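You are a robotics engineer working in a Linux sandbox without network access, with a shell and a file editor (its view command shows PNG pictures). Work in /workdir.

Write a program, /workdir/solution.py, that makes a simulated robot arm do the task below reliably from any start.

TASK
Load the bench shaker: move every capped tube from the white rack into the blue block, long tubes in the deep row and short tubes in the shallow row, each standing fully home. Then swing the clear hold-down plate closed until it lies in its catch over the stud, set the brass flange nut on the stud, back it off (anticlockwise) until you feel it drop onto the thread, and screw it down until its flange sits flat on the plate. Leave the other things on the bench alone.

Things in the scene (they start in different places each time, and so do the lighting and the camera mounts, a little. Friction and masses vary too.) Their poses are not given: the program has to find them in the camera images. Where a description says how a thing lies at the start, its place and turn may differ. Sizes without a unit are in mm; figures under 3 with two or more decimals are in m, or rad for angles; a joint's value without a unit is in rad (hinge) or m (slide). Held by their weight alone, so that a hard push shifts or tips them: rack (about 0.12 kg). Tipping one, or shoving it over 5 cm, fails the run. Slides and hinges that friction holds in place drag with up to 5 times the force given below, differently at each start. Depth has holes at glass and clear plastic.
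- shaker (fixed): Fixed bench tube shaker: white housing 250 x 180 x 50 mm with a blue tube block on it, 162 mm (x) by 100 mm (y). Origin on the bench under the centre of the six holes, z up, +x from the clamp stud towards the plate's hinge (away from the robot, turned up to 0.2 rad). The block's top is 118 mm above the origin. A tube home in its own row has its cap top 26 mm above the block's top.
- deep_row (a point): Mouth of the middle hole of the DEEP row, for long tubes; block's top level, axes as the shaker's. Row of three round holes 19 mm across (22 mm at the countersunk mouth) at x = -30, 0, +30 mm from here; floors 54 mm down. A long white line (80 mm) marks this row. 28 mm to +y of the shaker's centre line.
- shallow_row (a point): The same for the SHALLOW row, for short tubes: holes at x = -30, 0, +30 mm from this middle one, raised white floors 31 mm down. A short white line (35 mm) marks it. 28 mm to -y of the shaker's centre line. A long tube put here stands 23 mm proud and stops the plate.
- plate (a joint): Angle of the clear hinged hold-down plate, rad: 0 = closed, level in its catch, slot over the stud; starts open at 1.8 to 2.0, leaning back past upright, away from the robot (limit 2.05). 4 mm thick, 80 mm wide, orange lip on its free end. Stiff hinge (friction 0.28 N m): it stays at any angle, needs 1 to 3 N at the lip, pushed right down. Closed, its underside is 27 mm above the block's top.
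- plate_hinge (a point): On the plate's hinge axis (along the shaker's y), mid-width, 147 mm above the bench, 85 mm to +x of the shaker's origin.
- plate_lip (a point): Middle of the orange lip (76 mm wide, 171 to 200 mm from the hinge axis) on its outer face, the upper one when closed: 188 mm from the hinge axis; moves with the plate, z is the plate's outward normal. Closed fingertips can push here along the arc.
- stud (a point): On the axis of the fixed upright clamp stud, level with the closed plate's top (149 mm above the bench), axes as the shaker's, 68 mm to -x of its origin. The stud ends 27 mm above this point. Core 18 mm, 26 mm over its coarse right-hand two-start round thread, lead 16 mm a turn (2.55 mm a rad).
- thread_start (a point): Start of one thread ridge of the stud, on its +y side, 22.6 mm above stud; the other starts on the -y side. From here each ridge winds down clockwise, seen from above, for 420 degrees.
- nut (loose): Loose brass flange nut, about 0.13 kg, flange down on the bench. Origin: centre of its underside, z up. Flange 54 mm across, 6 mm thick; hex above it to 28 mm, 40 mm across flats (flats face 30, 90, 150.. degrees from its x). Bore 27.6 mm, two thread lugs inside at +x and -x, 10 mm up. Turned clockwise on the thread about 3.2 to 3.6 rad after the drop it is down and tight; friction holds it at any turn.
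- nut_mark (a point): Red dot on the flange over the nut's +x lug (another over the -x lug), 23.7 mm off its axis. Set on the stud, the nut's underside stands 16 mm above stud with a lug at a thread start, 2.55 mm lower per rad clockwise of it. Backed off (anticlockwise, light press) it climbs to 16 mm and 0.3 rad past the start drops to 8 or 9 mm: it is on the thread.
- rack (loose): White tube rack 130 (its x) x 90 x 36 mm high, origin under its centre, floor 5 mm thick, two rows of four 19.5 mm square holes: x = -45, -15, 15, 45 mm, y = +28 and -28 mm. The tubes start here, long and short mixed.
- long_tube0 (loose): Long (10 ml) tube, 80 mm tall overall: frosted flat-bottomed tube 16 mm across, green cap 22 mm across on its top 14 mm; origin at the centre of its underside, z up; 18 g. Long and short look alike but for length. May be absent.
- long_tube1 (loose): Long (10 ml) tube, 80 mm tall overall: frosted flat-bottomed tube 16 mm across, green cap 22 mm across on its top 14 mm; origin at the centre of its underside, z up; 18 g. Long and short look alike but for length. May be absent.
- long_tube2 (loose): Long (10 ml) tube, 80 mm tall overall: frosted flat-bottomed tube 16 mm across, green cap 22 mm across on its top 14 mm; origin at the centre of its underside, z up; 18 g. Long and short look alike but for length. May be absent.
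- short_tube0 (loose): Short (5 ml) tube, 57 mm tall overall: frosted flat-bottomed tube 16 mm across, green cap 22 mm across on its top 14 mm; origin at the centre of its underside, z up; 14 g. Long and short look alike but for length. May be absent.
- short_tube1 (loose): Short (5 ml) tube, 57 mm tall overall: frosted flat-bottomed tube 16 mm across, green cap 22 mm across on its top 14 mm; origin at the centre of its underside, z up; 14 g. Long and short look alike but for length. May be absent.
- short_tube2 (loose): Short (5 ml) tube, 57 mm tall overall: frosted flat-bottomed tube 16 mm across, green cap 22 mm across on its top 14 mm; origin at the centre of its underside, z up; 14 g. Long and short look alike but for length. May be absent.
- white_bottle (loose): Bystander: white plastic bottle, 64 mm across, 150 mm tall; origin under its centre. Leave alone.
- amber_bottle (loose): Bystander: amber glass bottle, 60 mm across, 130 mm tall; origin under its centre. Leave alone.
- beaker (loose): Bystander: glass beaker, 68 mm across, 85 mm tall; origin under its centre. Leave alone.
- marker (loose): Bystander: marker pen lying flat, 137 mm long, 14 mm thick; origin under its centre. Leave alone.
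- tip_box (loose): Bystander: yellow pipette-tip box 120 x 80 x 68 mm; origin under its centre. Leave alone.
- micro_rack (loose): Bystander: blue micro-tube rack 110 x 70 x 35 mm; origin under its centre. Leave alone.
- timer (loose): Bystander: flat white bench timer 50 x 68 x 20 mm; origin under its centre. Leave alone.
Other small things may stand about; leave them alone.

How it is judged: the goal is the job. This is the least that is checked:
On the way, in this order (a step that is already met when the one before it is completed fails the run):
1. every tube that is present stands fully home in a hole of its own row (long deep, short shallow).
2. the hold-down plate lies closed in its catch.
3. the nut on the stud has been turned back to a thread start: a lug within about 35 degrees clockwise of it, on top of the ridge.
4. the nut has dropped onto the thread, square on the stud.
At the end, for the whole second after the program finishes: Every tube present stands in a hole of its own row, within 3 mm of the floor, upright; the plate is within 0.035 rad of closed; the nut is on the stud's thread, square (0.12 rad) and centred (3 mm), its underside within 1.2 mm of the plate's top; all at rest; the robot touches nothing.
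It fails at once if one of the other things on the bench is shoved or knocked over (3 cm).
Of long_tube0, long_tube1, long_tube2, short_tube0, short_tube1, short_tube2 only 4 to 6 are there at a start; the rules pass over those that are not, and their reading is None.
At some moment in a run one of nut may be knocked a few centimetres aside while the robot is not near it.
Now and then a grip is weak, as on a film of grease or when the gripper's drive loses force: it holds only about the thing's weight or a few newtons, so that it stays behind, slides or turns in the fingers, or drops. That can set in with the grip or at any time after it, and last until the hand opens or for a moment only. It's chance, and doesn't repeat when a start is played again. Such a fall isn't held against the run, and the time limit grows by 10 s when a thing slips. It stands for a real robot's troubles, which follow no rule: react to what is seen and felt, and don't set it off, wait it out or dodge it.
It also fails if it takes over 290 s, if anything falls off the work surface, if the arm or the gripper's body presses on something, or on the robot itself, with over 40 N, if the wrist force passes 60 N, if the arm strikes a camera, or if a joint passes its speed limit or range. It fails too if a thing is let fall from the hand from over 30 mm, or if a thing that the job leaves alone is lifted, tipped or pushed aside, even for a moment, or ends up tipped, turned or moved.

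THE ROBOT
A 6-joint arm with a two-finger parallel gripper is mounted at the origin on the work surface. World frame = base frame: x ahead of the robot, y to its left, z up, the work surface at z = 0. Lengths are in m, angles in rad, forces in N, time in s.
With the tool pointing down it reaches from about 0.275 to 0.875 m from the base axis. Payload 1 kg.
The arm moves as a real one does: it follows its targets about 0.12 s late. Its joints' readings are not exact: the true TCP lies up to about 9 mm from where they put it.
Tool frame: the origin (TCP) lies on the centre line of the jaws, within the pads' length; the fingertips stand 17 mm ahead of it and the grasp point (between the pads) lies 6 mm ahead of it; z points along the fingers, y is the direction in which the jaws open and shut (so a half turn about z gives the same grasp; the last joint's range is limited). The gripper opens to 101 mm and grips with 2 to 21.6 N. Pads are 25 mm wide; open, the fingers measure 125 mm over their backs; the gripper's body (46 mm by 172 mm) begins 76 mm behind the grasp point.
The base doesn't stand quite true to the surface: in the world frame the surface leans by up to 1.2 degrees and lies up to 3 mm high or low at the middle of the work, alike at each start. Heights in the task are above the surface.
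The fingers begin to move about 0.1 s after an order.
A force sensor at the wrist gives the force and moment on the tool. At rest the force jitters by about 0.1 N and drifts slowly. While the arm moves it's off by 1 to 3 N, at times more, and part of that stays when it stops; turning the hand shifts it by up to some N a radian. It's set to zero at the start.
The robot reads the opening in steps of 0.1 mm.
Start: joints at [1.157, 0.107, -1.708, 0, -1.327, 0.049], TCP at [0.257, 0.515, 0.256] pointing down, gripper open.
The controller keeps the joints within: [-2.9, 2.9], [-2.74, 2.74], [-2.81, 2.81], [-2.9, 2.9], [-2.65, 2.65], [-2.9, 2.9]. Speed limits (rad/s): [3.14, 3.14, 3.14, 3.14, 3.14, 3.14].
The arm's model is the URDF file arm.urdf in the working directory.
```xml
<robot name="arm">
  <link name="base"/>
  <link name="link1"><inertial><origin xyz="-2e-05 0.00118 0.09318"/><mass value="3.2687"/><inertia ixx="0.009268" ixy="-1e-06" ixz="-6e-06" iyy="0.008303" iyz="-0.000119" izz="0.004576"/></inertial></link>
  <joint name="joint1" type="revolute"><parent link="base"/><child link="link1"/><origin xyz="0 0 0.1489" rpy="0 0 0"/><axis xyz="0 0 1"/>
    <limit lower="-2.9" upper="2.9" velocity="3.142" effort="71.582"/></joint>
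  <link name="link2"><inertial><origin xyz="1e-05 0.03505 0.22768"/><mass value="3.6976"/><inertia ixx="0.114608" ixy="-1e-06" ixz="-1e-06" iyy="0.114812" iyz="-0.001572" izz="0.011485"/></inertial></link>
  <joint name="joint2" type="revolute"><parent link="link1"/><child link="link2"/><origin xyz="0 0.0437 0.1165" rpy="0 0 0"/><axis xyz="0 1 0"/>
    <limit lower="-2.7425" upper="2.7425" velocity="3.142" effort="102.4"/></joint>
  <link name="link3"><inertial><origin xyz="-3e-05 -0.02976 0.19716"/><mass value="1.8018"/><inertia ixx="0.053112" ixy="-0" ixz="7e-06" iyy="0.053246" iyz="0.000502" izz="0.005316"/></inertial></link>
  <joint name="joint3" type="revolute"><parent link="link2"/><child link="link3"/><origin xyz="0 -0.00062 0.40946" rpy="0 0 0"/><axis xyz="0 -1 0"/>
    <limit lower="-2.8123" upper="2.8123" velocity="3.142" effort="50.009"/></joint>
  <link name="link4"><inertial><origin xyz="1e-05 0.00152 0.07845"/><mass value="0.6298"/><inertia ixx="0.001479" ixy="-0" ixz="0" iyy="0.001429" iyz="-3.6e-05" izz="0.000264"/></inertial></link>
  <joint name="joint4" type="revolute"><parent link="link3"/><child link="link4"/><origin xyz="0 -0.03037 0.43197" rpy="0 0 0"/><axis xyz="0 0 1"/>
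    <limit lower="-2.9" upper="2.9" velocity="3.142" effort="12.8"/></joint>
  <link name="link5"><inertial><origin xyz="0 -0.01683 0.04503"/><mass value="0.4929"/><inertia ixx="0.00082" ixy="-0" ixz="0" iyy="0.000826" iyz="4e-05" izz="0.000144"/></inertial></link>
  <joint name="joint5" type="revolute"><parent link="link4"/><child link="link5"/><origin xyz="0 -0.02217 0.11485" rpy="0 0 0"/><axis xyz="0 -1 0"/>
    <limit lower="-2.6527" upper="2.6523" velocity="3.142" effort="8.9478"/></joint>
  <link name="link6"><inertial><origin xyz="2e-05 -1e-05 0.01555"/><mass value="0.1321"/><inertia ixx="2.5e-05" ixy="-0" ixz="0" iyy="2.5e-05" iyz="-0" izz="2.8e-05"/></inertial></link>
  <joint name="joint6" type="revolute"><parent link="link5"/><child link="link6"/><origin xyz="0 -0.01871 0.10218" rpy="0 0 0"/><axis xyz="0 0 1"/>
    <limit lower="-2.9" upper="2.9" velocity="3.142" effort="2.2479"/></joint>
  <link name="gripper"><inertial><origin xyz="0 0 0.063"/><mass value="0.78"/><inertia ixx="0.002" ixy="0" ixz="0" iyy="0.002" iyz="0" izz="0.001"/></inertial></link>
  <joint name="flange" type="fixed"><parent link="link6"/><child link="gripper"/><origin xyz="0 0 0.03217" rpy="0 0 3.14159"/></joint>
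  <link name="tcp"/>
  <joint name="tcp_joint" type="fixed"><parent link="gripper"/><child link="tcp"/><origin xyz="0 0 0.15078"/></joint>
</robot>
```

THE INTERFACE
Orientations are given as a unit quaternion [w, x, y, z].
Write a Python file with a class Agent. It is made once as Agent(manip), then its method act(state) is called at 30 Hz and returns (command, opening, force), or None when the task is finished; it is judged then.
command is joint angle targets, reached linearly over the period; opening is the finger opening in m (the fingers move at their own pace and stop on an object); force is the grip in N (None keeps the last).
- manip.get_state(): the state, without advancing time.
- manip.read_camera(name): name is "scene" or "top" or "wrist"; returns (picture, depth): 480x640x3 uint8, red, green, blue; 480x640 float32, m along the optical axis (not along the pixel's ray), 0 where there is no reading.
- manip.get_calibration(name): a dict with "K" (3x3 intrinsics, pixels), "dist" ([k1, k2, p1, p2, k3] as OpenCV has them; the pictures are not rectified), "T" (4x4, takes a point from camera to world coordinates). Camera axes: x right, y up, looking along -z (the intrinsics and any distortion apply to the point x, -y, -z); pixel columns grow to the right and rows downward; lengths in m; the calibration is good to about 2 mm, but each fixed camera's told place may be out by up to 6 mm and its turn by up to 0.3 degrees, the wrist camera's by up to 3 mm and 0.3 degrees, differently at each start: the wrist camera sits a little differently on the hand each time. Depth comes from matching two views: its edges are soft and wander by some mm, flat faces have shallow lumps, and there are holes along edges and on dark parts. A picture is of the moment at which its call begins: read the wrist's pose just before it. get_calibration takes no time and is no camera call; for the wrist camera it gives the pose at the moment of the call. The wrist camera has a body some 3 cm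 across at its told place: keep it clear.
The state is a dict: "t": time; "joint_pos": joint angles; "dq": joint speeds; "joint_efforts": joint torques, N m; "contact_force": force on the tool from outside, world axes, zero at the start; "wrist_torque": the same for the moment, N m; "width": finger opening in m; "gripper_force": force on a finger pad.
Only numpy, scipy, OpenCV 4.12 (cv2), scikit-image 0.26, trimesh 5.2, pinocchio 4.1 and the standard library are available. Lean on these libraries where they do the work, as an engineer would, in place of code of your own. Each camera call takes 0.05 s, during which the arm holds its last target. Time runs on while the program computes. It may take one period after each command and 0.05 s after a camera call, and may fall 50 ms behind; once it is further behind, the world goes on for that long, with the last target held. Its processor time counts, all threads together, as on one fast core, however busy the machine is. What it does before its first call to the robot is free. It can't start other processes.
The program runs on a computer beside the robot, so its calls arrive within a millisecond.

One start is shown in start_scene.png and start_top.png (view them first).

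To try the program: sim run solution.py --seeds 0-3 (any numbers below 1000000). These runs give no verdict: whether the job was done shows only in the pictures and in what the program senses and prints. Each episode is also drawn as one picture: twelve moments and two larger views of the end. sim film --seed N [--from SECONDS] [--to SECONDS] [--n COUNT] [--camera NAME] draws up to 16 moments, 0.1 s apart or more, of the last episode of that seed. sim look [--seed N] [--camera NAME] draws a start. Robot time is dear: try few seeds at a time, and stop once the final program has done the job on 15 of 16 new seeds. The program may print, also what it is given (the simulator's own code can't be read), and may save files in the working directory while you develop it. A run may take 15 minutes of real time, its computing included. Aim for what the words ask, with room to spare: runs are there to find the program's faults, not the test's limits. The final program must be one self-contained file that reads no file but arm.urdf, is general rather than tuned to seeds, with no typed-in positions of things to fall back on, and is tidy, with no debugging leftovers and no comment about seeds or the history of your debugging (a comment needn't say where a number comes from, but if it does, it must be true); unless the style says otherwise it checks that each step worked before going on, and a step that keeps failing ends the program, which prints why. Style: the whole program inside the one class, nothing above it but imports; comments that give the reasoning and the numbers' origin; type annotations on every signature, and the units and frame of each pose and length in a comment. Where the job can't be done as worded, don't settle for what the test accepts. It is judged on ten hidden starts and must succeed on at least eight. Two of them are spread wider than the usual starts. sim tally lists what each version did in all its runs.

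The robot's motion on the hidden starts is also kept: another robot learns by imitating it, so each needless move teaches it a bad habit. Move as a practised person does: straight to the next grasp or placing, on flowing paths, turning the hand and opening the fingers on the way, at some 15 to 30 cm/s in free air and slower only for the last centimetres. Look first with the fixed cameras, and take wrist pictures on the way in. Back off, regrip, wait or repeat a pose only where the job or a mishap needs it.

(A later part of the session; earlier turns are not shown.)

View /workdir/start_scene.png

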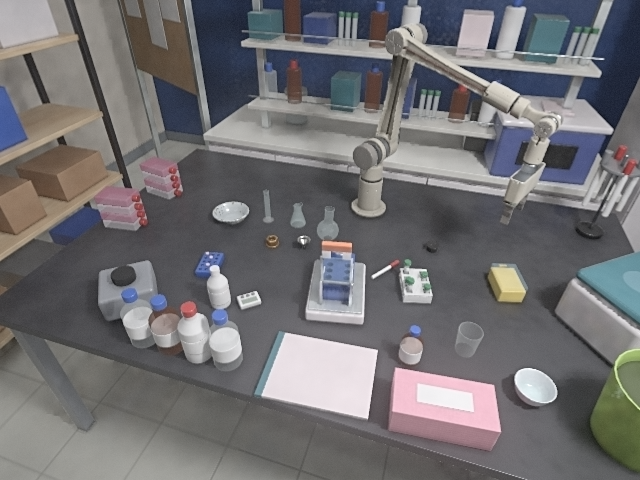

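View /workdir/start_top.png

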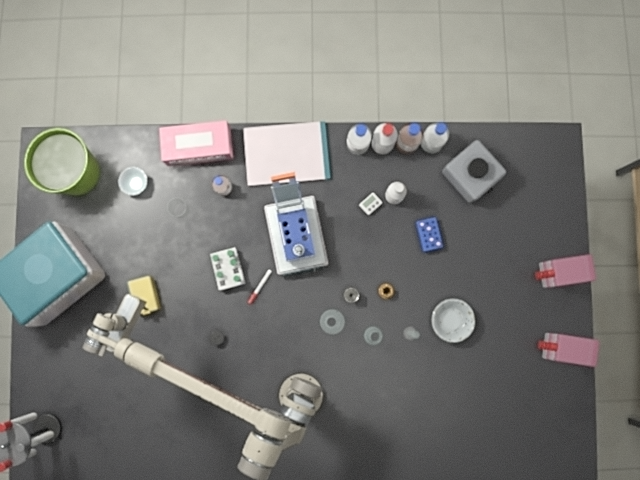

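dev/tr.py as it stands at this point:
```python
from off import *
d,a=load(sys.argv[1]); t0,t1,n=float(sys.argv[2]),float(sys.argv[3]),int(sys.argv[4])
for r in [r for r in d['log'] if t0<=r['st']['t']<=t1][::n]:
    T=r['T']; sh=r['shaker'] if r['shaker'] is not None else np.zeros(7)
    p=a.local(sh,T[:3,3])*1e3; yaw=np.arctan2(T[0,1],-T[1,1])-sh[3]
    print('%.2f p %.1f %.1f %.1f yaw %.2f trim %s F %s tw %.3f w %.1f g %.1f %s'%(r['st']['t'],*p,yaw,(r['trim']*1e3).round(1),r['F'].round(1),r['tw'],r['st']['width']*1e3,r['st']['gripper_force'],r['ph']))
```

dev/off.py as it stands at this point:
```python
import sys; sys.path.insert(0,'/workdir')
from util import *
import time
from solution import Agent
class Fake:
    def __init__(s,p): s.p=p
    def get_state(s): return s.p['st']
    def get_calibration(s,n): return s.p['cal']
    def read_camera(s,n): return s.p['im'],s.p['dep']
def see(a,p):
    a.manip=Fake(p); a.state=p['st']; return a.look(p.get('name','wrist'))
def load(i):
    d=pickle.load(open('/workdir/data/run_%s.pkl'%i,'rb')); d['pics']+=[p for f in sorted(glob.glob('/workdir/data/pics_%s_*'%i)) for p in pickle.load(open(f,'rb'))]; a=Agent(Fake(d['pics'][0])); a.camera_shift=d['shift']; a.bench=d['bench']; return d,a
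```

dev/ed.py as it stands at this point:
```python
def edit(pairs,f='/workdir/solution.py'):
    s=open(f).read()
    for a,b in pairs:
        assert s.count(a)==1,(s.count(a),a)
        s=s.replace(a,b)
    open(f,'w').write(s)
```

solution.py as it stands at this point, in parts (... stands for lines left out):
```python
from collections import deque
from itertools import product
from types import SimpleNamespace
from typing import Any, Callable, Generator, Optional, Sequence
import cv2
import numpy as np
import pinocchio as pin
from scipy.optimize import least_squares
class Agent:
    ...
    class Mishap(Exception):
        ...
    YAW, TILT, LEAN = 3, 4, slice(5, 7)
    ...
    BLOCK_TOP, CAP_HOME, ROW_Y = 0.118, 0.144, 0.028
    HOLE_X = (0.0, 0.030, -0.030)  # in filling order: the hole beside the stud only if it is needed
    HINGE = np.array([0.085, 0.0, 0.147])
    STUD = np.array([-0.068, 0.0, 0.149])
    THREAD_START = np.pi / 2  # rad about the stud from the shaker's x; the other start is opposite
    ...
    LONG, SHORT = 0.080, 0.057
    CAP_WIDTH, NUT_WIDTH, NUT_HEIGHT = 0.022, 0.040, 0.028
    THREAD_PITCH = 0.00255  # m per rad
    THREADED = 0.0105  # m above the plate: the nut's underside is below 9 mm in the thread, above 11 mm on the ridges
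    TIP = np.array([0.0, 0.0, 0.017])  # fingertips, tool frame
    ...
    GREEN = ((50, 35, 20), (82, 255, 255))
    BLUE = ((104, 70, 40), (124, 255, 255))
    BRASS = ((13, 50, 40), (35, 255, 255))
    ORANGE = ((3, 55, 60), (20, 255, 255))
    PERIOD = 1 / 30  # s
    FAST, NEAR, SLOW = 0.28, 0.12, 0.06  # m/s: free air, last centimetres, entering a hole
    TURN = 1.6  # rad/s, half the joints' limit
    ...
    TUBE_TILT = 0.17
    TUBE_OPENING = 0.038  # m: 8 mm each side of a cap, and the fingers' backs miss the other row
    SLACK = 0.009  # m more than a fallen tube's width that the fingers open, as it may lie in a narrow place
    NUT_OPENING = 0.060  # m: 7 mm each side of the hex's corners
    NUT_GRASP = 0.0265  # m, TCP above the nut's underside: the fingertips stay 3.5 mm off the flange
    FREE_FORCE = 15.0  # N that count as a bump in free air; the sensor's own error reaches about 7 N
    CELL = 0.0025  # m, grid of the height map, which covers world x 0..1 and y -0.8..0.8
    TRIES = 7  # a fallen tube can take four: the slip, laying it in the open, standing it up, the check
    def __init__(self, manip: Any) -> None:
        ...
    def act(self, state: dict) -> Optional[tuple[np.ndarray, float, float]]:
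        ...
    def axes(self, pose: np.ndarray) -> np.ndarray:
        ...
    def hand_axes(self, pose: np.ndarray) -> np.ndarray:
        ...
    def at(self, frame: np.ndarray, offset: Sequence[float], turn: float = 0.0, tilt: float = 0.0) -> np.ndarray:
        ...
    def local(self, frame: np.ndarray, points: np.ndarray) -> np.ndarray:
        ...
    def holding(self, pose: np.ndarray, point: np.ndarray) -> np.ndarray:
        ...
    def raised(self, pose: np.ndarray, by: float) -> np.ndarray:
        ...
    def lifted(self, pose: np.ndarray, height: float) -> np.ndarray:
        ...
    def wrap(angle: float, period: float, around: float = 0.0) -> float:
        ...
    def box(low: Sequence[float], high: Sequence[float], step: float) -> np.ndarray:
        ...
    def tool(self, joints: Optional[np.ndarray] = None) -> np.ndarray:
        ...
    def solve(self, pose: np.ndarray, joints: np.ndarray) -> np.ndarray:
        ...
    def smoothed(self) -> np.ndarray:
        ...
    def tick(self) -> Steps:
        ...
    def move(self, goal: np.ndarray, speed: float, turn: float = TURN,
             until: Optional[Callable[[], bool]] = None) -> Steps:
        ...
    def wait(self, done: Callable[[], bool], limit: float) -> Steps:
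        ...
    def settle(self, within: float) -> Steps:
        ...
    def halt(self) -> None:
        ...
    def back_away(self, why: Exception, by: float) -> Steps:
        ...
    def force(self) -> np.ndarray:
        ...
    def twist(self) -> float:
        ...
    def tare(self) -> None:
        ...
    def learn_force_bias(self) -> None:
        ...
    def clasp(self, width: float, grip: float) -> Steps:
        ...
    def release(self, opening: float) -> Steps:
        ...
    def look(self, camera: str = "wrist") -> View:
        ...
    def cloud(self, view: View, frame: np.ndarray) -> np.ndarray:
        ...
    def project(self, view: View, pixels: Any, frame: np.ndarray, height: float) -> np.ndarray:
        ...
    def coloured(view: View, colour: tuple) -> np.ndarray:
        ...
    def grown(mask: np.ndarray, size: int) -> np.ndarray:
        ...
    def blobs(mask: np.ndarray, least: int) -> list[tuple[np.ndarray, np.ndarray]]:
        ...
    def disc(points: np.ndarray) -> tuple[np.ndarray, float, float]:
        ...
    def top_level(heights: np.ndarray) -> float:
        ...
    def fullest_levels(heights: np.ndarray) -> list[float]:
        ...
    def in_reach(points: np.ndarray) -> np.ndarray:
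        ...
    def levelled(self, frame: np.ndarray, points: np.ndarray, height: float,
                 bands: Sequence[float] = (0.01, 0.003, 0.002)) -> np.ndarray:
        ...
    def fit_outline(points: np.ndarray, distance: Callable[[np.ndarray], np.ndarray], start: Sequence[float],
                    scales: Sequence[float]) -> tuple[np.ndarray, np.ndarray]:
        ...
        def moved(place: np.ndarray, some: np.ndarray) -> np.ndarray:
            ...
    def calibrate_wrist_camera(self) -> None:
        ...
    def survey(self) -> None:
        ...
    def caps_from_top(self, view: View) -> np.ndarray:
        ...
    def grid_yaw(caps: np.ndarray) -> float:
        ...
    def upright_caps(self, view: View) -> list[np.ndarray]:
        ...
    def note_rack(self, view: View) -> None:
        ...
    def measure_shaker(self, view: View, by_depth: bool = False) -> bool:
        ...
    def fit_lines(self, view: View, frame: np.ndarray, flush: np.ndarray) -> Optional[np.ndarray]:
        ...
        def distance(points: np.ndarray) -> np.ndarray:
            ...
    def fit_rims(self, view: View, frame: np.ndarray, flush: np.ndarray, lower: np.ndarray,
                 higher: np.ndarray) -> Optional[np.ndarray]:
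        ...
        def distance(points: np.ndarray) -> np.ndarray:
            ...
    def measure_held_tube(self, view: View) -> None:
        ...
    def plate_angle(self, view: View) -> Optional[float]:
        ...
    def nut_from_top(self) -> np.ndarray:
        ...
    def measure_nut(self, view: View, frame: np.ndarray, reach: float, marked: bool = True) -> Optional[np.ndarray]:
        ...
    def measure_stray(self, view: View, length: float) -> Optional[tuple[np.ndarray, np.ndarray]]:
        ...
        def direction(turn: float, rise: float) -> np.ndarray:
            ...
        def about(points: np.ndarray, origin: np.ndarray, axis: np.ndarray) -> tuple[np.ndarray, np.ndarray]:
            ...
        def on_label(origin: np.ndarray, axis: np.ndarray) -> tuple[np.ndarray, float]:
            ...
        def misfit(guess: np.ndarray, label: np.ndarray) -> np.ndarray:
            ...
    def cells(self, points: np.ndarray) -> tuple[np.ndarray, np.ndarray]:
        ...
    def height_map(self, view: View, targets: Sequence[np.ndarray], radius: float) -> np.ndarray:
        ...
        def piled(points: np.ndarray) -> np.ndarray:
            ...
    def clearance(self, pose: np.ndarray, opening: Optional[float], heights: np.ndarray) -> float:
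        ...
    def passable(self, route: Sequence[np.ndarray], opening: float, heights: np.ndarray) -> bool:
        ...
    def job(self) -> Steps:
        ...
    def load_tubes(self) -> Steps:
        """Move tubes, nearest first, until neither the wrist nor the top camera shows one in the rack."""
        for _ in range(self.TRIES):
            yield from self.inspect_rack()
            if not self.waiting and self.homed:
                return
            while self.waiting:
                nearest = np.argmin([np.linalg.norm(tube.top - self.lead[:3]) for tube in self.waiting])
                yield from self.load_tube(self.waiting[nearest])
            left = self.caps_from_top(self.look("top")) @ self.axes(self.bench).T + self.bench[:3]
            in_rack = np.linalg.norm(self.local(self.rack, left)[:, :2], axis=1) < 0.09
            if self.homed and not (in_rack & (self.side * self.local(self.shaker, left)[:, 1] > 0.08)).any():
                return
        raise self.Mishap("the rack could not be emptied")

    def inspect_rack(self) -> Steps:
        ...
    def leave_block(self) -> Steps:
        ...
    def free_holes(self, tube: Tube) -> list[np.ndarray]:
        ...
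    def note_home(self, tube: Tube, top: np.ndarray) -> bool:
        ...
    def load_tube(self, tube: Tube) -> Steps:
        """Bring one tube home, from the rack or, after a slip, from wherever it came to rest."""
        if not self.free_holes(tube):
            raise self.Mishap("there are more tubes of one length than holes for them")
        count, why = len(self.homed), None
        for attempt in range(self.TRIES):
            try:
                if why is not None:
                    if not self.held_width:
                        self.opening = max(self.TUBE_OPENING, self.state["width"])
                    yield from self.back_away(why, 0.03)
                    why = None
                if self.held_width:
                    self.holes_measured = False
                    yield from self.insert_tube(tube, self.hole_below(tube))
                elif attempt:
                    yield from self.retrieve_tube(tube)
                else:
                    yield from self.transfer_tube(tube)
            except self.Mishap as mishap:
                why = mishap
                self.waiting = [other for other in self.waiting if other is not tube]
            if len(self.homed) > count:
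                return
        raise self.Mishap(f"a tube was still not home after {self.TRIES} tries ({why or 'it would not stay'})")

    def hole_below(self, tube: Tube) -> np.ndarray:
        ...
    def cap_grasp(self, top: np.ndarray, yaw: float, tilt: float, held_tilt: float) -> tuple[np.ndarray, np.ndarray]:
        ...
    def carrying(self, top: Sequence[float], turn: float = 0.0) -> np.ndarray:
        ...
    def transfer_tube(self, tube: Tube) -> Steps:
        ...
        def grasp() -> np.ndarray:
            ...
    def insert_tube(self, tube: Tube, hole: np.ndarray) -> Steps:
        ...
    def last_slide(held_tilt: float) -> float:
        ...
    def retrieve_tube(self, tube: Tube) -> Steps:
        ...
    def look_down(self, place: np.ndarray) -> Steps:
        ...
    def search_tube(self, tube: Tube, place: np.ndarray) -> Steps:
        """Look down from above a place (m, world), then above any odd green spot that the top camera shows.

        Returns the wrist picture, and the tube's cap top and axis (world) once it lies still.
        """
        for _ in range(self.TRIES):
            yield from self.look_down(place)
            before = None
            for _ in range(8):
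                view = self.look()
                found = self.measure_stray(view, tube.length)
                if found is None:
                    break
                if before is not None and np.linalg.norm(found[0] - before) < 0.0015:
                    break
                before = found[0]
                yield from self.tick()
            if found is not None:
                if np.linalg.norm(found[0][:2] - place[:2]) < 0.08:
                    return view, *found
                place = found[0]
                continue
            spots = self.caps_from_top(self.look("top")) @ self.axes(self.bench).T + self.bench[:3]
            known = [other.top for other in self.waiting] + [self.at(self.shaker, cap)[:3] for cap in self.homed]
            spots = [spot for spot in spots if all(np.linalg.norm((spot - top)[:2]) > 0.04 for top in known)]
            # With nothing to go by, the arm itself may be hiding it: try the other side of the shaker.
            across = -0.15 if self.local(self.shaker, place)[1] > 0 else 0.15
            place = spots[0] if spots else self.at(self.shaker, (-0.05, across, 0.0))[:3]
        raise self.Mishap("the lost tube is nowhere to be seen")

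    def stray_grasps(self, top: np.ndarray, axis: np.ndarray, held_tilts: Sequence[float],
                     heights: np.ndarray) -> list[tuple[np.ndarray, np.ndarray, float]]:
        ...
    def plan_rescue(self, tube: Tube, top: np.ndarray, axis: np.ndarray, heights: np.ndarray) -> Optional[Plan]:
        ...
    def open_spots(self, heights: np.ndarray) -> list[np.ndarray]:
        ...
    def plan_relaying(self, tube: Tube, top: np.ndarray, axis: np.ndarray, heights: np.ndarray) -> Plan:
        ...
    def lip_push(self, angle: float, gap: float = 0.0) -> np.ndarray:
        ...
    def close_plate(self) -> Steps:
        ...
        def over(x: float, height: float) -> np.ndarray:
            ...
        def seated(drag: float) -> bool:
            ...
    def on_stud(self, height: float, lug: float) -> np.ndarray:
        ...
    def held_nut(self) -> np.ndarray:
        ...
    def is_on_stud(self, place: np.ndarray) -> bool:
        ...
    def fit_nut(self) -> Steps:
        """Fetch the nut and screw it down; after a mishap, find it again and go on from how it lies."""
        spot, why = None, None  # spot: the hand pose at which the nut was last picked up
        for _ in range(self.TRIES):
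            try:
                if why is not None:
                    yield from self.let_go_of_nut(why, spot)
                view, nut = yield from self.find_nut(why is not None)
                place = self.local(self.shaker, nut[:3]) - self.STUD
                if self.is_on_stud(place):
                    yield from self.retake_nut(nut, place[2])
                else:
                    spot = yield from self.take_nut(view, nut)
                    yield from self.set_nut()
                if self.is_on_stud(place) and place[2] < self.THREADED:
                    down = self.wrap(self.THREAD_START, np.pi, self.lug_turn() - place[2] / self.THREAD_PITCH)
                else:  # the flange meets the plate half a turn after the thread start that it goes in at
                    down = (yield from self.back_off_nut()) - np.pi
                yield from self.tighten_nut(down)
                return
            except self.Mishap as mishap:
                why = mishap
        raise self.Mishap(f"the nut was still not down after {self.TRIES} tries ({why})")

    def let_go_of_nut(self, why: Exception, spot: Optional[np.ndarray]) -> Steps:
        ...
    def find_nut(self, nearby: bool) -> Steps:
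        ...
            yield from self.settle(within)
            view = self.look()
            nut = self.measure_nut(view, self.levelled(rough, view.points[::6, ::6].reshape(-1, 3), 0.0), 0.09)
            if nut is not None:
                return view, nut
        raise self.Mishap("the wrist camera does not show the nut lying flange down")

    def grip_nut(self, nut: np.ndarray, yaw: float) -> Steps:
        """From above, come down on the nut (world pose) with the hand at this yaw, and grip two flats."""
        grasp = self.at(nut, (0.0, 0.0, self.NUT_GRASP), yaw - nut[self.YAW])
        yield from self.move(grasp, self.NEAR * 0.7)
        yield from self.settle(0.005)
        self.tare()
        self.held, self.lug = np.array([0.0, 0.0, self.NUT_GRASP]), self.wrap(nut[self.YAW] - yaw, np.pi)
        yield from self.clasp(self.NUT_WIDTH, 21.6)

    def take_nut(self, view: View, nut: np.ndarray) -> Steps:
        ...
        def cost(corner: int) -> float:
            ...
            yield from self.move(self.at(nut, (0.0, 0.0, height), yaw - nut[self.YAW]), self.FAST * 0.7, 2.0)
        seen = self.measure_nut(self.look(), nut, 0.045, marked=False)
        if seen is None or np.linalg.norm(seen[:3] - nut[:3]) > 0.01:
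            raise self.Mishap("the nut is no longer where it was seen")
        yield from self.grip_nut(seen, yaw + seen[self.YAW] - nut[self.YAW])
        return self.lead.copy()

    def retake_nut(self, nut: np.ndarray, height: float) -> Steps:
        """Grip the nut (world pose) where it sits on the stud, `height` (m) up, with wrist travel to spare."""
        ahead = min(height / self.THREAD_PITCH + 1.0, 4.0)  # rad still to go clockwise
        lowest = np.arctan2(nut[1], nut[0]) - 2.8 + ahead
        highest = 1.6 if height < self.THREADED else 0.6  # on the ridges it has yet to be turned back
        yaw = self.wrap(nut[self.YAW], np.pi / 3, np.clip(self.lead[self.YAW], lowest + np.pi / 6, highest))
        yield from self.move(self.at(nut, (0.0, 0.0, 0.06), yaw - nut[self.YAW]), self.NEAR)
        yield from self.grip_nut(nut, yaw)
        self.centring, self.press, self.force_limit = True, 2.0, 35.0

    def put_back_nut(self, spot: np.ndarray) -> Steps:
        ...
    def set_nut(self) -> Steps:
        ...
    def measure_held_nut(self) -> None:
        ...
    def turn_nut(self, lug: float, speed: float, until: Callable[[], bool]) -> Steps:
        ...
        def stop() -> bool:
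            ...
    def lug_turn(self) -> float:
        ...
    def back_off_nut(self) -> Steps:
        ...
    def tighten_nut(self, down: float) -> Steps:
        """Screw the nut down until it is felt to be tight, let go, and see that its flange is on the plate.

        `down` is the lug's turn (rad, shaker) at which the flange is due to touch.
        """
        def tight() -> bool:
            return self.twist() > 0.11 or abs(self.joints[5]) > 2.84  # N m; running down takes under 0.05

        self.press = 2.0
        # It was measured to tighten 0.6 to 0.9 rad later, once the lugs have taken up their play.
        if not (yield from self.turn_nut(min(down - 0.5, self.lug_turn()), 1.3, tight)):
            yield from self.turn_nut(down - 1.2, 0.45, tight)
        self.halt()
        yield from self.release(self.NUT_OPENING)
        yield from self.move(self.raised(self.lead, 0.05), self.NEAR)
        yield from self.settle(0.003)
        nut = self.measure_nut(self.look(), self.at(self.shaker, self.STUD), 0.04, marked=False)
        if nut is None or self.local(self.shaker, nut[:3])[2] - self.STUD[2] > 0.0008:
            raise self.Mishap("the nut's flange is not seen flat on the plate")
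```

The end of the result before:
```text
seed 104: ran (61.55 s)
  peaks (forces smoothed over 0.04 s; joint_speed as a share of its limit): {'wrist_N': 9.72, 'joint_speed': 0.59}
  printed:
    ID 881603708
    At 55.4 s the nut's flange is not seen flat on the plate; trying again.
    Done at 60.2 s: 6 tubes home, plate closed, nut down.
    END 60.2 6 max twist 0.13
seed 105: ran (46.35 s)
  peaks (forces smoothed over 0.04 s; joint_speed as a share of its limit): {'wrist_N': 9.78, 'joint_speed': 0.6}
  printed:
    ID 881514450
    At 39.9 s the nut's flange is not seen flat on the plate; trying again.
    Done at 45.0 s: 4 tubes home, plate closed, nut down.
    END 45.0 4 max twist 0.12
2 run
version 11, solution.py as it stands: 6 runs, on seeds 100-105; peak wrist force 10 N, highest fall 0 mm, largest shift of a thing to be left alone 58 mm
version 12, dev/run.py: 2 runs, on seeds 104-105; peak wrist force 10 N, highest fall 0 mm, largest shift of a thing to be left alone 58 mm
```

```bash
cd /workdir; python3 dev/tr.py 881603708 51 56 6 | cut -c1-120; python3 dev/tr.py 881514450 35.5 40 6| cut -c1-120; cat > dev/t16.py <<'E'
from off import *
d,a=load(sys.argv[1]); a.top_view=see(a,d['pics'][1]); t=[]
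P=[p for p in d['pics'] if p['who'] in('find_nut','take_nut')][:2]
a.shaker=P[0]['shaker']; a.plate_closed=True
for p in P:
    v=see(a,p); nut=a.measure_nut(v,a.at(a.shaker,a.local(a.shaker,p['lead'][:3])*[1,1,0]),.09); print(nut)
    h=a.height_map(v,[a.at(nut,(0,0,.014))[:3]],.034); i,j=a.cells(nut[None,:3]); c=h[i[0]-48:i[0]+48,j[0]-48:j[0]+48][::-1,::-1]
    im=cv2.applyColorMap(np.clip((c-nut[2])*255/.1,0,255).astype(np.uint8),cv2.COLORMAP_JET); im[c==-1]=0
    im=cv2.resize(im,(480,480),interpolation=cv2.INTER_NEAREST); cv2.circle(im,(237,237),54,(255,255,255),1)
    z=v.points[...,2]-nut[2]; zi=cv2.applyColorMap(np.clip(z*255/.1,0,255).astype(np.uint8),cv2.COLORMAP_JET); zi[~v.valid]=0
    t.append(np.hstack([p['im'][...,::-1],zi,im]))
cv2.imwrite('pics/z.png',np.vstack(t))
E
python3 dev/t16.py 881603708
```

View /workdir/pics/z.png

```text
51.00 p -67.3 -0.3 190.5 yaw -1.07 trim [-0.   0.  -0.9] F [-1.  -0.2  3.9] tw -0.027 w 39.9 g 21.6 fit_nut:1219/back_of
51.20 p -67.4 -0.2 191.0 yaw -0.91 trim [-0.   0.  -0.3] F [-0.7 -0.   4. ] tw -0.029 w 39.9 g 21.6 fit_nut:1219/back_of
51.40 p -67.4 -0.2 191.3 yaw -0.75 trim [-0.  0.  0.] F [-0.6 -0.2  4. ] tw -0.026 w 39.9 g 21.6 fit_nut:1219/back_off_n
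51.60 p -67.6 -0.2 191.6 yaw -0.59 trim [-0.   0.   0.6] F [-1.5 -0.3  4.6] tw -0.014 w 39.9 g 21.6 fit_nut:1219/back_of
51.80 p -67.9 -0.8 191.6 yaw -0.43 trim [-0.1 -0.   0. ] F [-1.7 -1.2  3.5] tw -0.024 w 39.9 g 21.6 fit_nut:1219/back_of
52.00 p -67.2 -0.3 190.7 yaw -0.28 trim [-0.1 -0.1 -2.1] F [-0.6 -1.2  1.1] tw 0.001 w 39.9 g 21.6 fit_nut:1219/back_off
52.20 p -68.0 -0.4 187.0 yaw -0.20 trim [-0.1 -0.1 -6.6] F [-0.2 -0.9 -0.5] tw -0.015 w 39.9 g 21.6 fit_nut:1219/back_of
52.40 p -67.9 -0.2 185.0 yaw -0.17 trim [-0.1 -0.1 -6.5] F [-0.7 -0.7  1.8] tw -0.018 w 39.9 g 21.6 fit_nut:1220/tighten
52.60 p -67.7 -0.2 184.8 yaw -0.27 trim [-0.1 -0.1 -6.8] F [-0.6 -0.2  1.5] tw 0.000 w 39.9 g 21.6 fit_nut:1220/tighten_
52.80 p -67.8 -0.2 184.2 yaw -0.50 trim [-0.1 -0.1 -7.5] F [-1.1 -0.2  1.3] tw -0.013 w 39.9 g 21.6 fit_nut:1220/tighten
53.00 p -67.8 -0.3 183.6 yaw -0.76 trim [-0.1 -0.1 -8.1] F [ 0.4 -1.4  1.3] tw -0.011 w 39.9 g 21.6 fit_nut:1220/tighten
53.20 p -67.8 -0.3 183.0 yaw -1.02 trim [-0.1 -0.1 -8.8] F [-0.3 -0.5  1.2] tw -0.001 w 39.9 g 21.6 fit_nut:1220/tighten
53.40 p -67.9 -0.3 182.4 yaw -1.28 trim [-0.1 -0.1 -9.9] F [-0.1 -0.9  0.1] tw 0.006 w 39.9 g 21.6 fit_nut:1220/tighten_
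53.60 p -68.0 -0.3 181.7 yaw -1.54 trim [ -0.1  -0.1 -10.3] F [ 0.  -0.3  0.7] tw -0.003 w 39.9 g 21.6 fit_nut:1220/tigh
53.80 p -68.4 -0.5 181.1 yaw -1.80 trim [ -0.1  -0.1 -10.5] F [-0.4 -0.3  1.6] tw 0.005 w 39.9 g 21.6 fit_nut:1220/tight
54.00 p -68.6 -0.4 180.5 yaw -2.05 trim [ -0.1  -0.1 -11. ] F [ 0.1 -1.1  1.8] tw 0.009 w 39.9 g 21.6 fit_nut:1220/tight
54.20 p -68.9 -0.3 179.7 yaw -2.31 trim [ -0.1  -0.1 -12.4] F [-0.8 -0.7  0.6] tw 0.004 w 39.9 g 21.6 fit_nut:1220/tight
54.40 p -69.0 -0.3 179.0 yaw -2.57 trim [ -0.1  -0.1 -13. ] F [ 0.2 -0.4  0.7] tw 0.014 w 39.9 g 21.6 fit_nut:1220/tight
54.60 p -69.1 -0.3 178.6 yaw -2.64 trim [0. 0. 0.] F [ 0.  -0.7  1.3] tw 0.011 w 44.7 g 0.0 fit_nut:1220/tighten_nut:141
54.80 p -69.3 -0.3 178.6 yaw -2.62 trim [0. 0. 0.] F [-0.4 -0.3  1.3] tw 0.009 w 59.6 g 0.0 fit_nut:1220/tighten_nut:141
55.00 p -70.8 -0.5 186.5 yaw -2.62 trim [0. 0. 0.] F [-0.2 -0.7  0.3] tw -0.001 w 60.0 g 0.0 fit_nut:1220/tighten_nut:14
55.20 p -68.7 -0.4 211.6 yaw -2.62 trim [0. 0. 0.] F [-0.5 -0.5  1.2] tw 0.000 w 60.0 g 0.0 fit_nut:1220/tighten_nut:141
55.45 p -68.5 -0.4 228.7 yaw -2.62 trim [0. 0. 0.] F [-0.1 -0.7  1.1] tw -0.004 w 60.0 g 0.0 fit_nut:1208/let_go_of_nut:
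55.65 p -69.9 -0.4 229.2 yaw -2.62 trim [0. 0. 0.] F [-0.2 -0.6  0.8] tw 0.002 w 60.0 g 0.0 fit_nut:1208/let_go_of_nut:1
55.85 p -69.4 -0.4 245.1 yaw -2.62 trim [0. 0. 0.] F [ 0.2 -0.6  1.2] tw 0.005 w 60.0 g 0.0 fit_nut:1208/let_go_of_nut:1
35.50 p -66.3 0.1 191.4 yaw 0.24 trim [0.  0.  0.2] F [-0.2 -1.   3.7] tw -0.051 w 39.9 g 21.6 fit_nut:1219/back_off_nut
35.70 p -66.5 0.3 191.8 yaw 0.40 trim [ 0.  -0.   0.2] F [-0.4 -0.6  3. ] tw -0.051 w 39.9 g 21.6 fit_nut:1219/back_off_
35.90 p -65.9 0.5 191.9 yaw 0.56 trim [ 0.  -0.   0.2] F [-0.1 -0.4  2.7] tw -0.040 w 39.9 g 21.6 fit_nut:1219/back_off_
36.10 p -66.7 0.6 191.0 yaw 0.72 trim [ 0.  -0.  -1.1] F [-0.3 -0.8  2. ] tw -0.020 w 39.9 g 21.6 fit_nut:1219/back_off_
36.30 p -67.1 0.6 188.4 yaw 0.83 trim [ 0.  -0.  -4.6] F [ 0.7 -0.2  0.2] tw -0.014 w 39.9 g 21.6 fit_nut:1219/back_off_
36.50 p -67.6 0.7 185.3 yaw 0.87 trim [ 0. -0. -6.] F [-0.5 -0.1  1.7] tw -0.014 w 39.9 g 21.6 fit_nut:1220/tighten_nut:
36.70 p -67.4 0.8 185.2 yaw 0.84 trim [ 0.  -0.  -6.3] F [-0.4 -0.1  1.4] tw -0.011 w 39.9 g 21.6 fit_nut:1220/tighten_n
36.90 p -67.5 0.8 184.7 yaw 0.63 trim [ 0. -0. -7.] F [ 0.1 -0.5  0.8] tw -0.021 w 39.9 g 21.6 fit_nut:1220/tighten_nut:
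37.10 p -67.3 0.8 184.1 yaw 0.37 trim [ 0.  -0.  -7.6] F [-0.2 -0.3  1. ] tw -0.029 w 39.9 g 21.6 fit_nut:1220/tighten_n
37.30 p -67.2 0.7 183.5 yaw 0.11 trim [ 0. -0. -8.] F [ 0.1 -0.9  1.4] tw -0.024 w 39.9 g 21.6 fit_nut:1220/tighten_nut:
37.50 p -67.3 0.3 182.8 yaw -0.14 trim [ 0.  -0.  -8.6] F [ 0.7 -0.1  1.5] tw -0.020 w 39.9 g 21.6 fit_nut:1220/tighten_
37.70 p -67.4 0.0 182.1 yaw -0.40 trim [ 0.  -0.  -9.8] F [ 0.1 -1.5  0.5] tw -0.012 w 39.9 g 21.6 fit_nut:1220/tighten_
37.90 p -67.4 -0.1 181.5 yaw -0.66 trim [ 0.  -0.  -9.9] F [ 0.7 -0.8  1.4] tw 0.019 w 39.9 g 21.6 fit_nut:1220/tighten_
38.10 p -67.7 -0.3 180.8 yaw -0.92 trim [  0.   -0.  -10.7] F [-0.1 -0.   1.3] tw 0.038 w 39.9 g 21.6 fit_nut:1220/tight
38.30 p -67.9 -0.4 180.1 yaw -1.18 trim [  0.   -0.1 -12. ] F [-0.3 -1.2  0. ] tw 0.061 w 39.9 g 21.6 fit_nut:1220/tight
38.50 p -68.1 -0.6 179.3 yaw -1.44 trim [  0.   -0.1 -12.2] F [ 0.2 -1.6  1.1] tw 0.071 w 39.9 g 21.6 fit_nut:1220/tight
38.70 p -68.5 -0.7 178.7 yaw -1.70 trim [  0.   -0.1 -13.1] F [ 0.2 -1.   0.6] tw 0.092 w 39.9 g 21.6 fit_nut:1220/tight
38.90 p -68.9 -0.7 178.0 yaw -1.96 trim [  0.   -0.2 -13.8] F [-0.4 -1.9  0.8] tw 0.108 w 39.9 g 21.6 fit_nut:1220/tight
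39.10 p -69.0 -0.7 177.6 yaw -2.09 trim [0. 0. 0.] F [-0.5 -0.5  1.5] tw 0.087 w 41.5 g 0.0 fit_nut:1220/tighten_nut:141
39.30 p -69.1 -0.7 177.6 yaw -2.04 trim [0. 0. 0.] F [-0.2 -0.8  1.2] tw 0.114 w 59.2 g 0.0 fit_nut:1220/tighten_nut:141
39.50 p -70.8 -1.3 182.3 yaw -2.04 trim [0. 0. 0.] F [-0.6 -0.5  0.2] tw 0.107 w 60.0 g 0.0 fit_nut:1220/tighten_nut:141
39.70 p -68.6 -0.6 206.5 yaw -2.04 trim [0. 0. 0.] F [ 0.2 -0.8  1.8] tw 0.107 w 60.0 g 0.0 fit_nut:1220/tighten_nut:141
39.90 p -68.1 -0.4 225.5 yaw -2.04 trim [0. 0. 0.] F [-0.4 -0.8  1.5] tw 0.114 w 60.0 g 0.0 fit_nut:1208/let_go_of_nut:1
[ 0.3524 -0.2183 -0.0012  1.0024  0.     -0.0052 -0.0288]
[ 0.3515 -0.2194 -0.0013  1.0435  0.     -0.0052 -0.0288]
```

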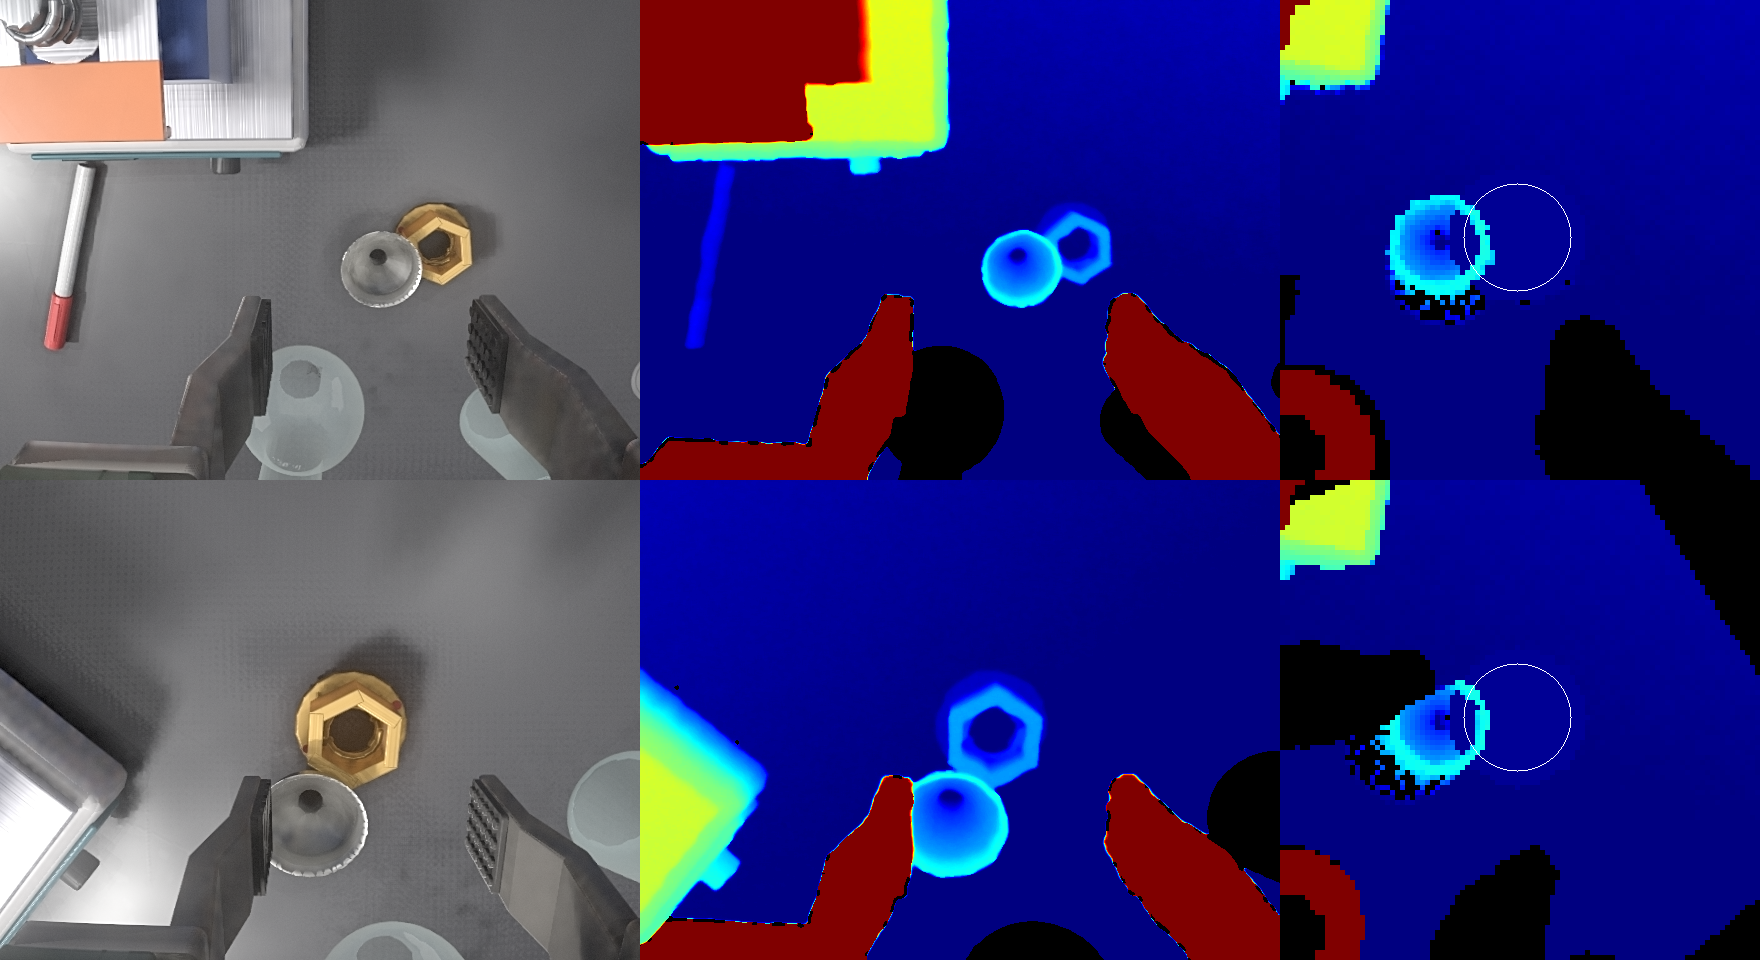

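```bash
cd /workdir/dev; cat > e12.py <<'E'
from ed import edit
s=open('/workdir/solution.py').read()
old=s[s.index('    def grip_nut('):s.index('    def retake_nut(')]
new='''    def grip_nut(self, nut: np.ndarray, yaw: float, aside: float = 0.0) -> Steps:
        """Come down on the nut (world pose) and grip two flats: hand at this yaw, the nut at tool x = `aside` (m)."""
        self.held, self.lug = np.array([aside, 0.0, self.NUT_GRASP]), self.wrap(nut[self.YAW] - yaw, np.pi)
        yield from self.move(self.over_nut(nut, yaw, aside, self.NUT_GRASP), self.NEAR * 0.7)
        yield from self.settle(0.005)
        self.tare()
        yield from self.clasp(self.NUT_WIDTH, 21.6)

    def over_nut(self, nut: np.ndarray, yaw: float, aside: float, height: float) -> np.ndarray:
        """Hand pose at this yaw with the nut's underside (world pose) at tool x = `aside` and z = `height` (m)."""
        return self.holding(self.at(nut, (0.0, 0.0, 0.0), yaw - nut[self.YAW]), np.array([aside, 0.0, height]))

    def choose_nut_grip(self, nut: np.ndarray, heights: np.ndarray) -> tuple[float, float]:
        """The hand's yaw for gripping the nut (world pose), and how far off centre (m, tool x) to take it.

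        With a lug along the hand's x, the whole turn back and down fits the last joint's range. The other
        flats, like an off-centre hold, cost a regrip, and are taken only if a bystander leaves no room.
        """
        heading = np.arctan2(nut[1], nut[0])
        grips = []
        for corner, aside in product(range(6), (0.0, 0.006, -0.006, 0.012, -0.012)):
            yaw = self.wrap(nut[self.YAW] + corner * np.pi / 3, 2 * np.pi, heading)
            grasp = self.over_nut(nut, yaw, aside, self.NUT_GRASP)
            # The fingers need room all the way from open, with 3 mm to spare each side, to shut.
            room = min(self.clearance(grasp, self.NUT_OPENING + spare, heights) for spare in (0.006, -0.01, -0.024))
            # Turning is least about 0.3 rad, midway between the hand's yaw now and at the stud.
            cost = abs(yaw - 0.3) + 2.0 * (corner % 3 > 0) + 500.0 * abs(aside) - 2000.0 * min(room, 0.002)
            if abs(yaw - heading) < 2.7:
                grips.append((cost, yaw, aside))
        return min(grips)[1:]

    def way_out(self, nut: np.ndarray, heights: np.ndarray) -> Optional[np.ndarray]:
        """The shortest slide (m, world) that frees a gripped nut (world pose) to rise; None if it is free."""
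        x, y = np.indices(heights.shape) * self.CELL
        low = self.local(nut, np.dstack([x, y - 0.8, heights]))[..., 2] < 0.01
        room = cv2.distanceTransform(low.astype(np.uint8), cv2.DIST_L2, 5) * self.CELL
        if room[self.cells(nut[None, :3])][0] > 0.034:  # the flange's 27 mm, and 7 mm for the arm's sway
            return None
        slides = self.box((-0.05, -0.05, 0.0), (0.05, 0.05, 0.0), 0.005) @ self.axes(nut).T
        cost = np.linalg.norm(slides, axis=1) - 3.0 * np.minimum(room[self.cells(nut[:3] + slides)], 0.044)
        for slide in slides[np.argsort(cost)]:
            path = [np.r_[self.lead[:3] + share * slide, self.lead[3:]] for share in (0.3, 0.6, 1.0)]
            if all(self.clearance(pose, self.NUT_WIDTH, heights) > 0.0 for pose in path):
                return slide
        raise self.Mishap("the nut lies hemmed in")

    def take_nut(self, view: View, nut: np.ndarray) -> Steps:
        """Grip the nut (world pose) ready to be lifted; returns the hand pose there.

        A knock can leave it against a bystander or under its rim; it is then slid into the open first.
        """
        heights = self.height_map(view, [self.at(nut, (0.0, 0.0, 0.014))[:3]], 0.029)
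        yaw, aside = self.choose_nut_grip(nut, heights)
        # A turn is over by 110 mm, where the gripper's body is still above the bottles.
        if abs(yaw - self.lead[self.YAW]) > 0.1 or self.local(nut, self.lead[:3])[2] > 0.11:
            yield from self.move(self.over_nut(nut, yaw, aside, 0.11), self.FAST * 0.7, 2.0)
        yield from self.move(self.over_nut(nut, yaw, aside, 0.06), self.FAST * 0.7)
        seen = self.measure_nut(self.look(), nut, 0.045, marked=False)
        if seen is None or np.linalg.norm(seen[:3] - nut[:3]) > 0.01:
            raise self.Mishap("the nut is no longer where it was seen")
        yield from self.grip_nut(seen, yaw + seen[self.YAW] - nut[self.YAW], aside)
        slide = self.way_out(seen, heights)
        if slide is not None:
            yield from self.move(np.r_[self.lead[:3] + slide, self.lead[3:]], self.SLOW)
            yield from self.settle(0.004)
        if aside:
            self.held_width = 0.0  # it is to be let go here, not put back
            raise self.Mishap("there was only room to grip the nut off centre")
        return self.lead.copy()

'''
edit([(old,new),
('''        for _ in range(self.TRIES):
            try:
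                if why is not None:
                    yield from self.let_go_of_nut(why, spot)
                view, nut = yield from self.find_nut(why is not None)
''','''        for attempt in range(self.TRIES):
            try:
                if why is not None:
                    yield from self.let_go_of_nut(why, spot)
                    why = None
                view, nut = yield from self.find_nut(attempt > 0)
'''),
('''                yield from self.tighten_nut(down)
                return
''','''                if (yield from self.tighten_nut(down)):
                    return
'''),
('''tries ({why})")
''','''tries ({why or 'it stays off the plate'})")
'''),
('''let go, and see that its flange is on the plate.

        `down` is the lug's turn (rad, shaker) at which the flange is due to touch.
        """
        def tight() -> bool:
            return self.twist() > 0.11 or abs(self.joints[5]) > 2.84  # N m; running down takes under 0.05

        self.press = 2.0
        # It was measured to tighten 0.6 to 0.9 rad later, once the lugs have taken up their play.
        if not (yield from self.turn_nut(min(down - 0.5, self.lug_turn()), 1.3, tight)):
            yield from self.turn_nut(down - 1.2, 0.45, tight)
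''','''and let go; True if its flange is seen on the plate.

        `down` is the lug's turn (rad, shaker) at which the flange is due to touch.
        """
        def resisted(twist: float) -> bool:
            return self.twist() > twist or abs(self.joints[5]) > 2.84  # N m, or the end of the wrist's travel

        self.press = 2.0
        # It was measured to tighten 0.6 to 0.9 rad later, once the lugs have taken up their play. The sensor's
        # zero wanders by over 0.1 N m as the hand turns, so only a jam stops the run down; then it is zeroed afresh.
        if not (yield from self.turn_nut(min(down - 0.5, self.lug_turn()), 1.3, lambda: resisted(0.3))):
            self.bias_twist += self.twist()
            yield from self.turn_nut(down - 1.2, 0.45, lambda: resisted(0.11))
'''),
('''        if nut is None or self.local(self.shaker, nut[:3])[2] - self.STUD[2] > 0.0008:
            raise self.Mishap("the nut's flange is not seen flat on the plate")
''','''        return nut is not None and self.local(self.shaker, nut[:3])[2] - self.STUD[2] < 0.0008
'''),
])
E
python3 e12.py; cd ..; cat > dev/t17.py <<'E'
from off import *
for f in sorted(glob.glob('data/pics_*_00.pkl')):
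  i=f[10:-7]; d,a=load(i); a.top_view=see(a,d['pics'][1])
  p=[p for p in d['pics'] if p['who']=='find_nut'][0]
  a.shaker=p['shaker']; a.plate_closed=True; a.homed=p['homed']
  v=see(a,p); nut=a.measure_nut(v,a.at(a.shaker,a.local(a.shaker,p['lead'][:3])*[1,1,0]),.09)
  t=time.time(); h=a.height_map(v,[a.at(nut,(0,0,.014))[:3]],.029); t1=time.time(); yaw,aside=a.choose_nut_grip(nut,h); t2=time.time(); a.lead=a.over_nut(nut,yaw,aside,a.NUT_GRASP); w=a.way_out(nut,h)
  print(i,nut[:4].round(3),'yaw %.2f'%yaw,aside,w,[round(a.clearance(a.lead,o,h),4) for o in(.066,.05,.036)],'%.3f %.3f %.3f'%(t1-t,t2-t1,time.time()-t2))
E
python3 dev/t17.py;  awk 'length>120{print NR": "$0}' solution.py
```

```text
121831695 [ 0.445 -0.331 -0.     0.171] yaw 0.17 0.0 [0.0082 0.0116 0.0002] [0.0052, 0.0012, 0.0071] 0.033 0.052 0.053
138061480 [ 0.373 -0.251 -0.001  1.81 ] yaw 0.76 0.0 [0.0122 0.0133 0.0003] [0.008, 0.0069, 0.0069] 0.024 0.051 0.039
645329274 [ 0.473 -0.139  0.001  1.756] yaw -1.39 0.0 [-0.0031 -0.0107 -0.0001] [0.0084, 0.0057, 0.0067] 0.027 0.042 0.020
645392811 [ 0.381 -0.283 -0.001 -0.367] yaw 0.68 0.0 [0.01   0.0122 0.0002] [0.0082, 0.0068, 0.0069] 0.026 0.046 0.018
646346167 [ 0.446 -0.269  0.001  0.01 ] yaw 1.06 0.0 [0.0099 0.0101 0.0003] [0.0086, 0.0066, 0.0066] 0.025 0.039 0.019
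881514450 [ 0.556 -0.327  0.003  0.719] yaw 1.77 0.0 [-0.0061  0.0146 -0.0002] [0.0082, 0.0047, 0.0067] 0.029 0.050 0.019
881603708 [ 0.352 -0.218 -0.001  1.002] yaw -1.09 -0.012 [ 0.0241 -0.0273  0.0008] [0.0037, -0.0019, 0.0042] 0.027 0.051 0.046
966609756 [ 0.544 -0.384  0.004  1.214] yaw 1.21 0.0 [0.0023 0.0205 0.0001] [0.0086, 0.0067, 0.0067] 0.028 0.054 0.023
966805326 [ 0.574 -0.325  0.005  0.64 ] yaw 0.64 0.0 [ 0.002  0.014 -0.   ] [0.008, 0.0068, 0.0035] 0.026 0.047 0.058
967135309 [ 0.489 -0.205  0.001 -0.515] yaw 0.53 0.0 [0.0074 0.0131 0.0002] [0.0084, 0.0043, 0.0043] 0.033 0.054 0.023
968056952 [ 0.575 -0.297  0.003  2.688] yaw 0.59 0.0 [0.0021 0.0157 0.0001] [0.0083, 0.0069, 0.0068] 0.030 0.048 0.035
```

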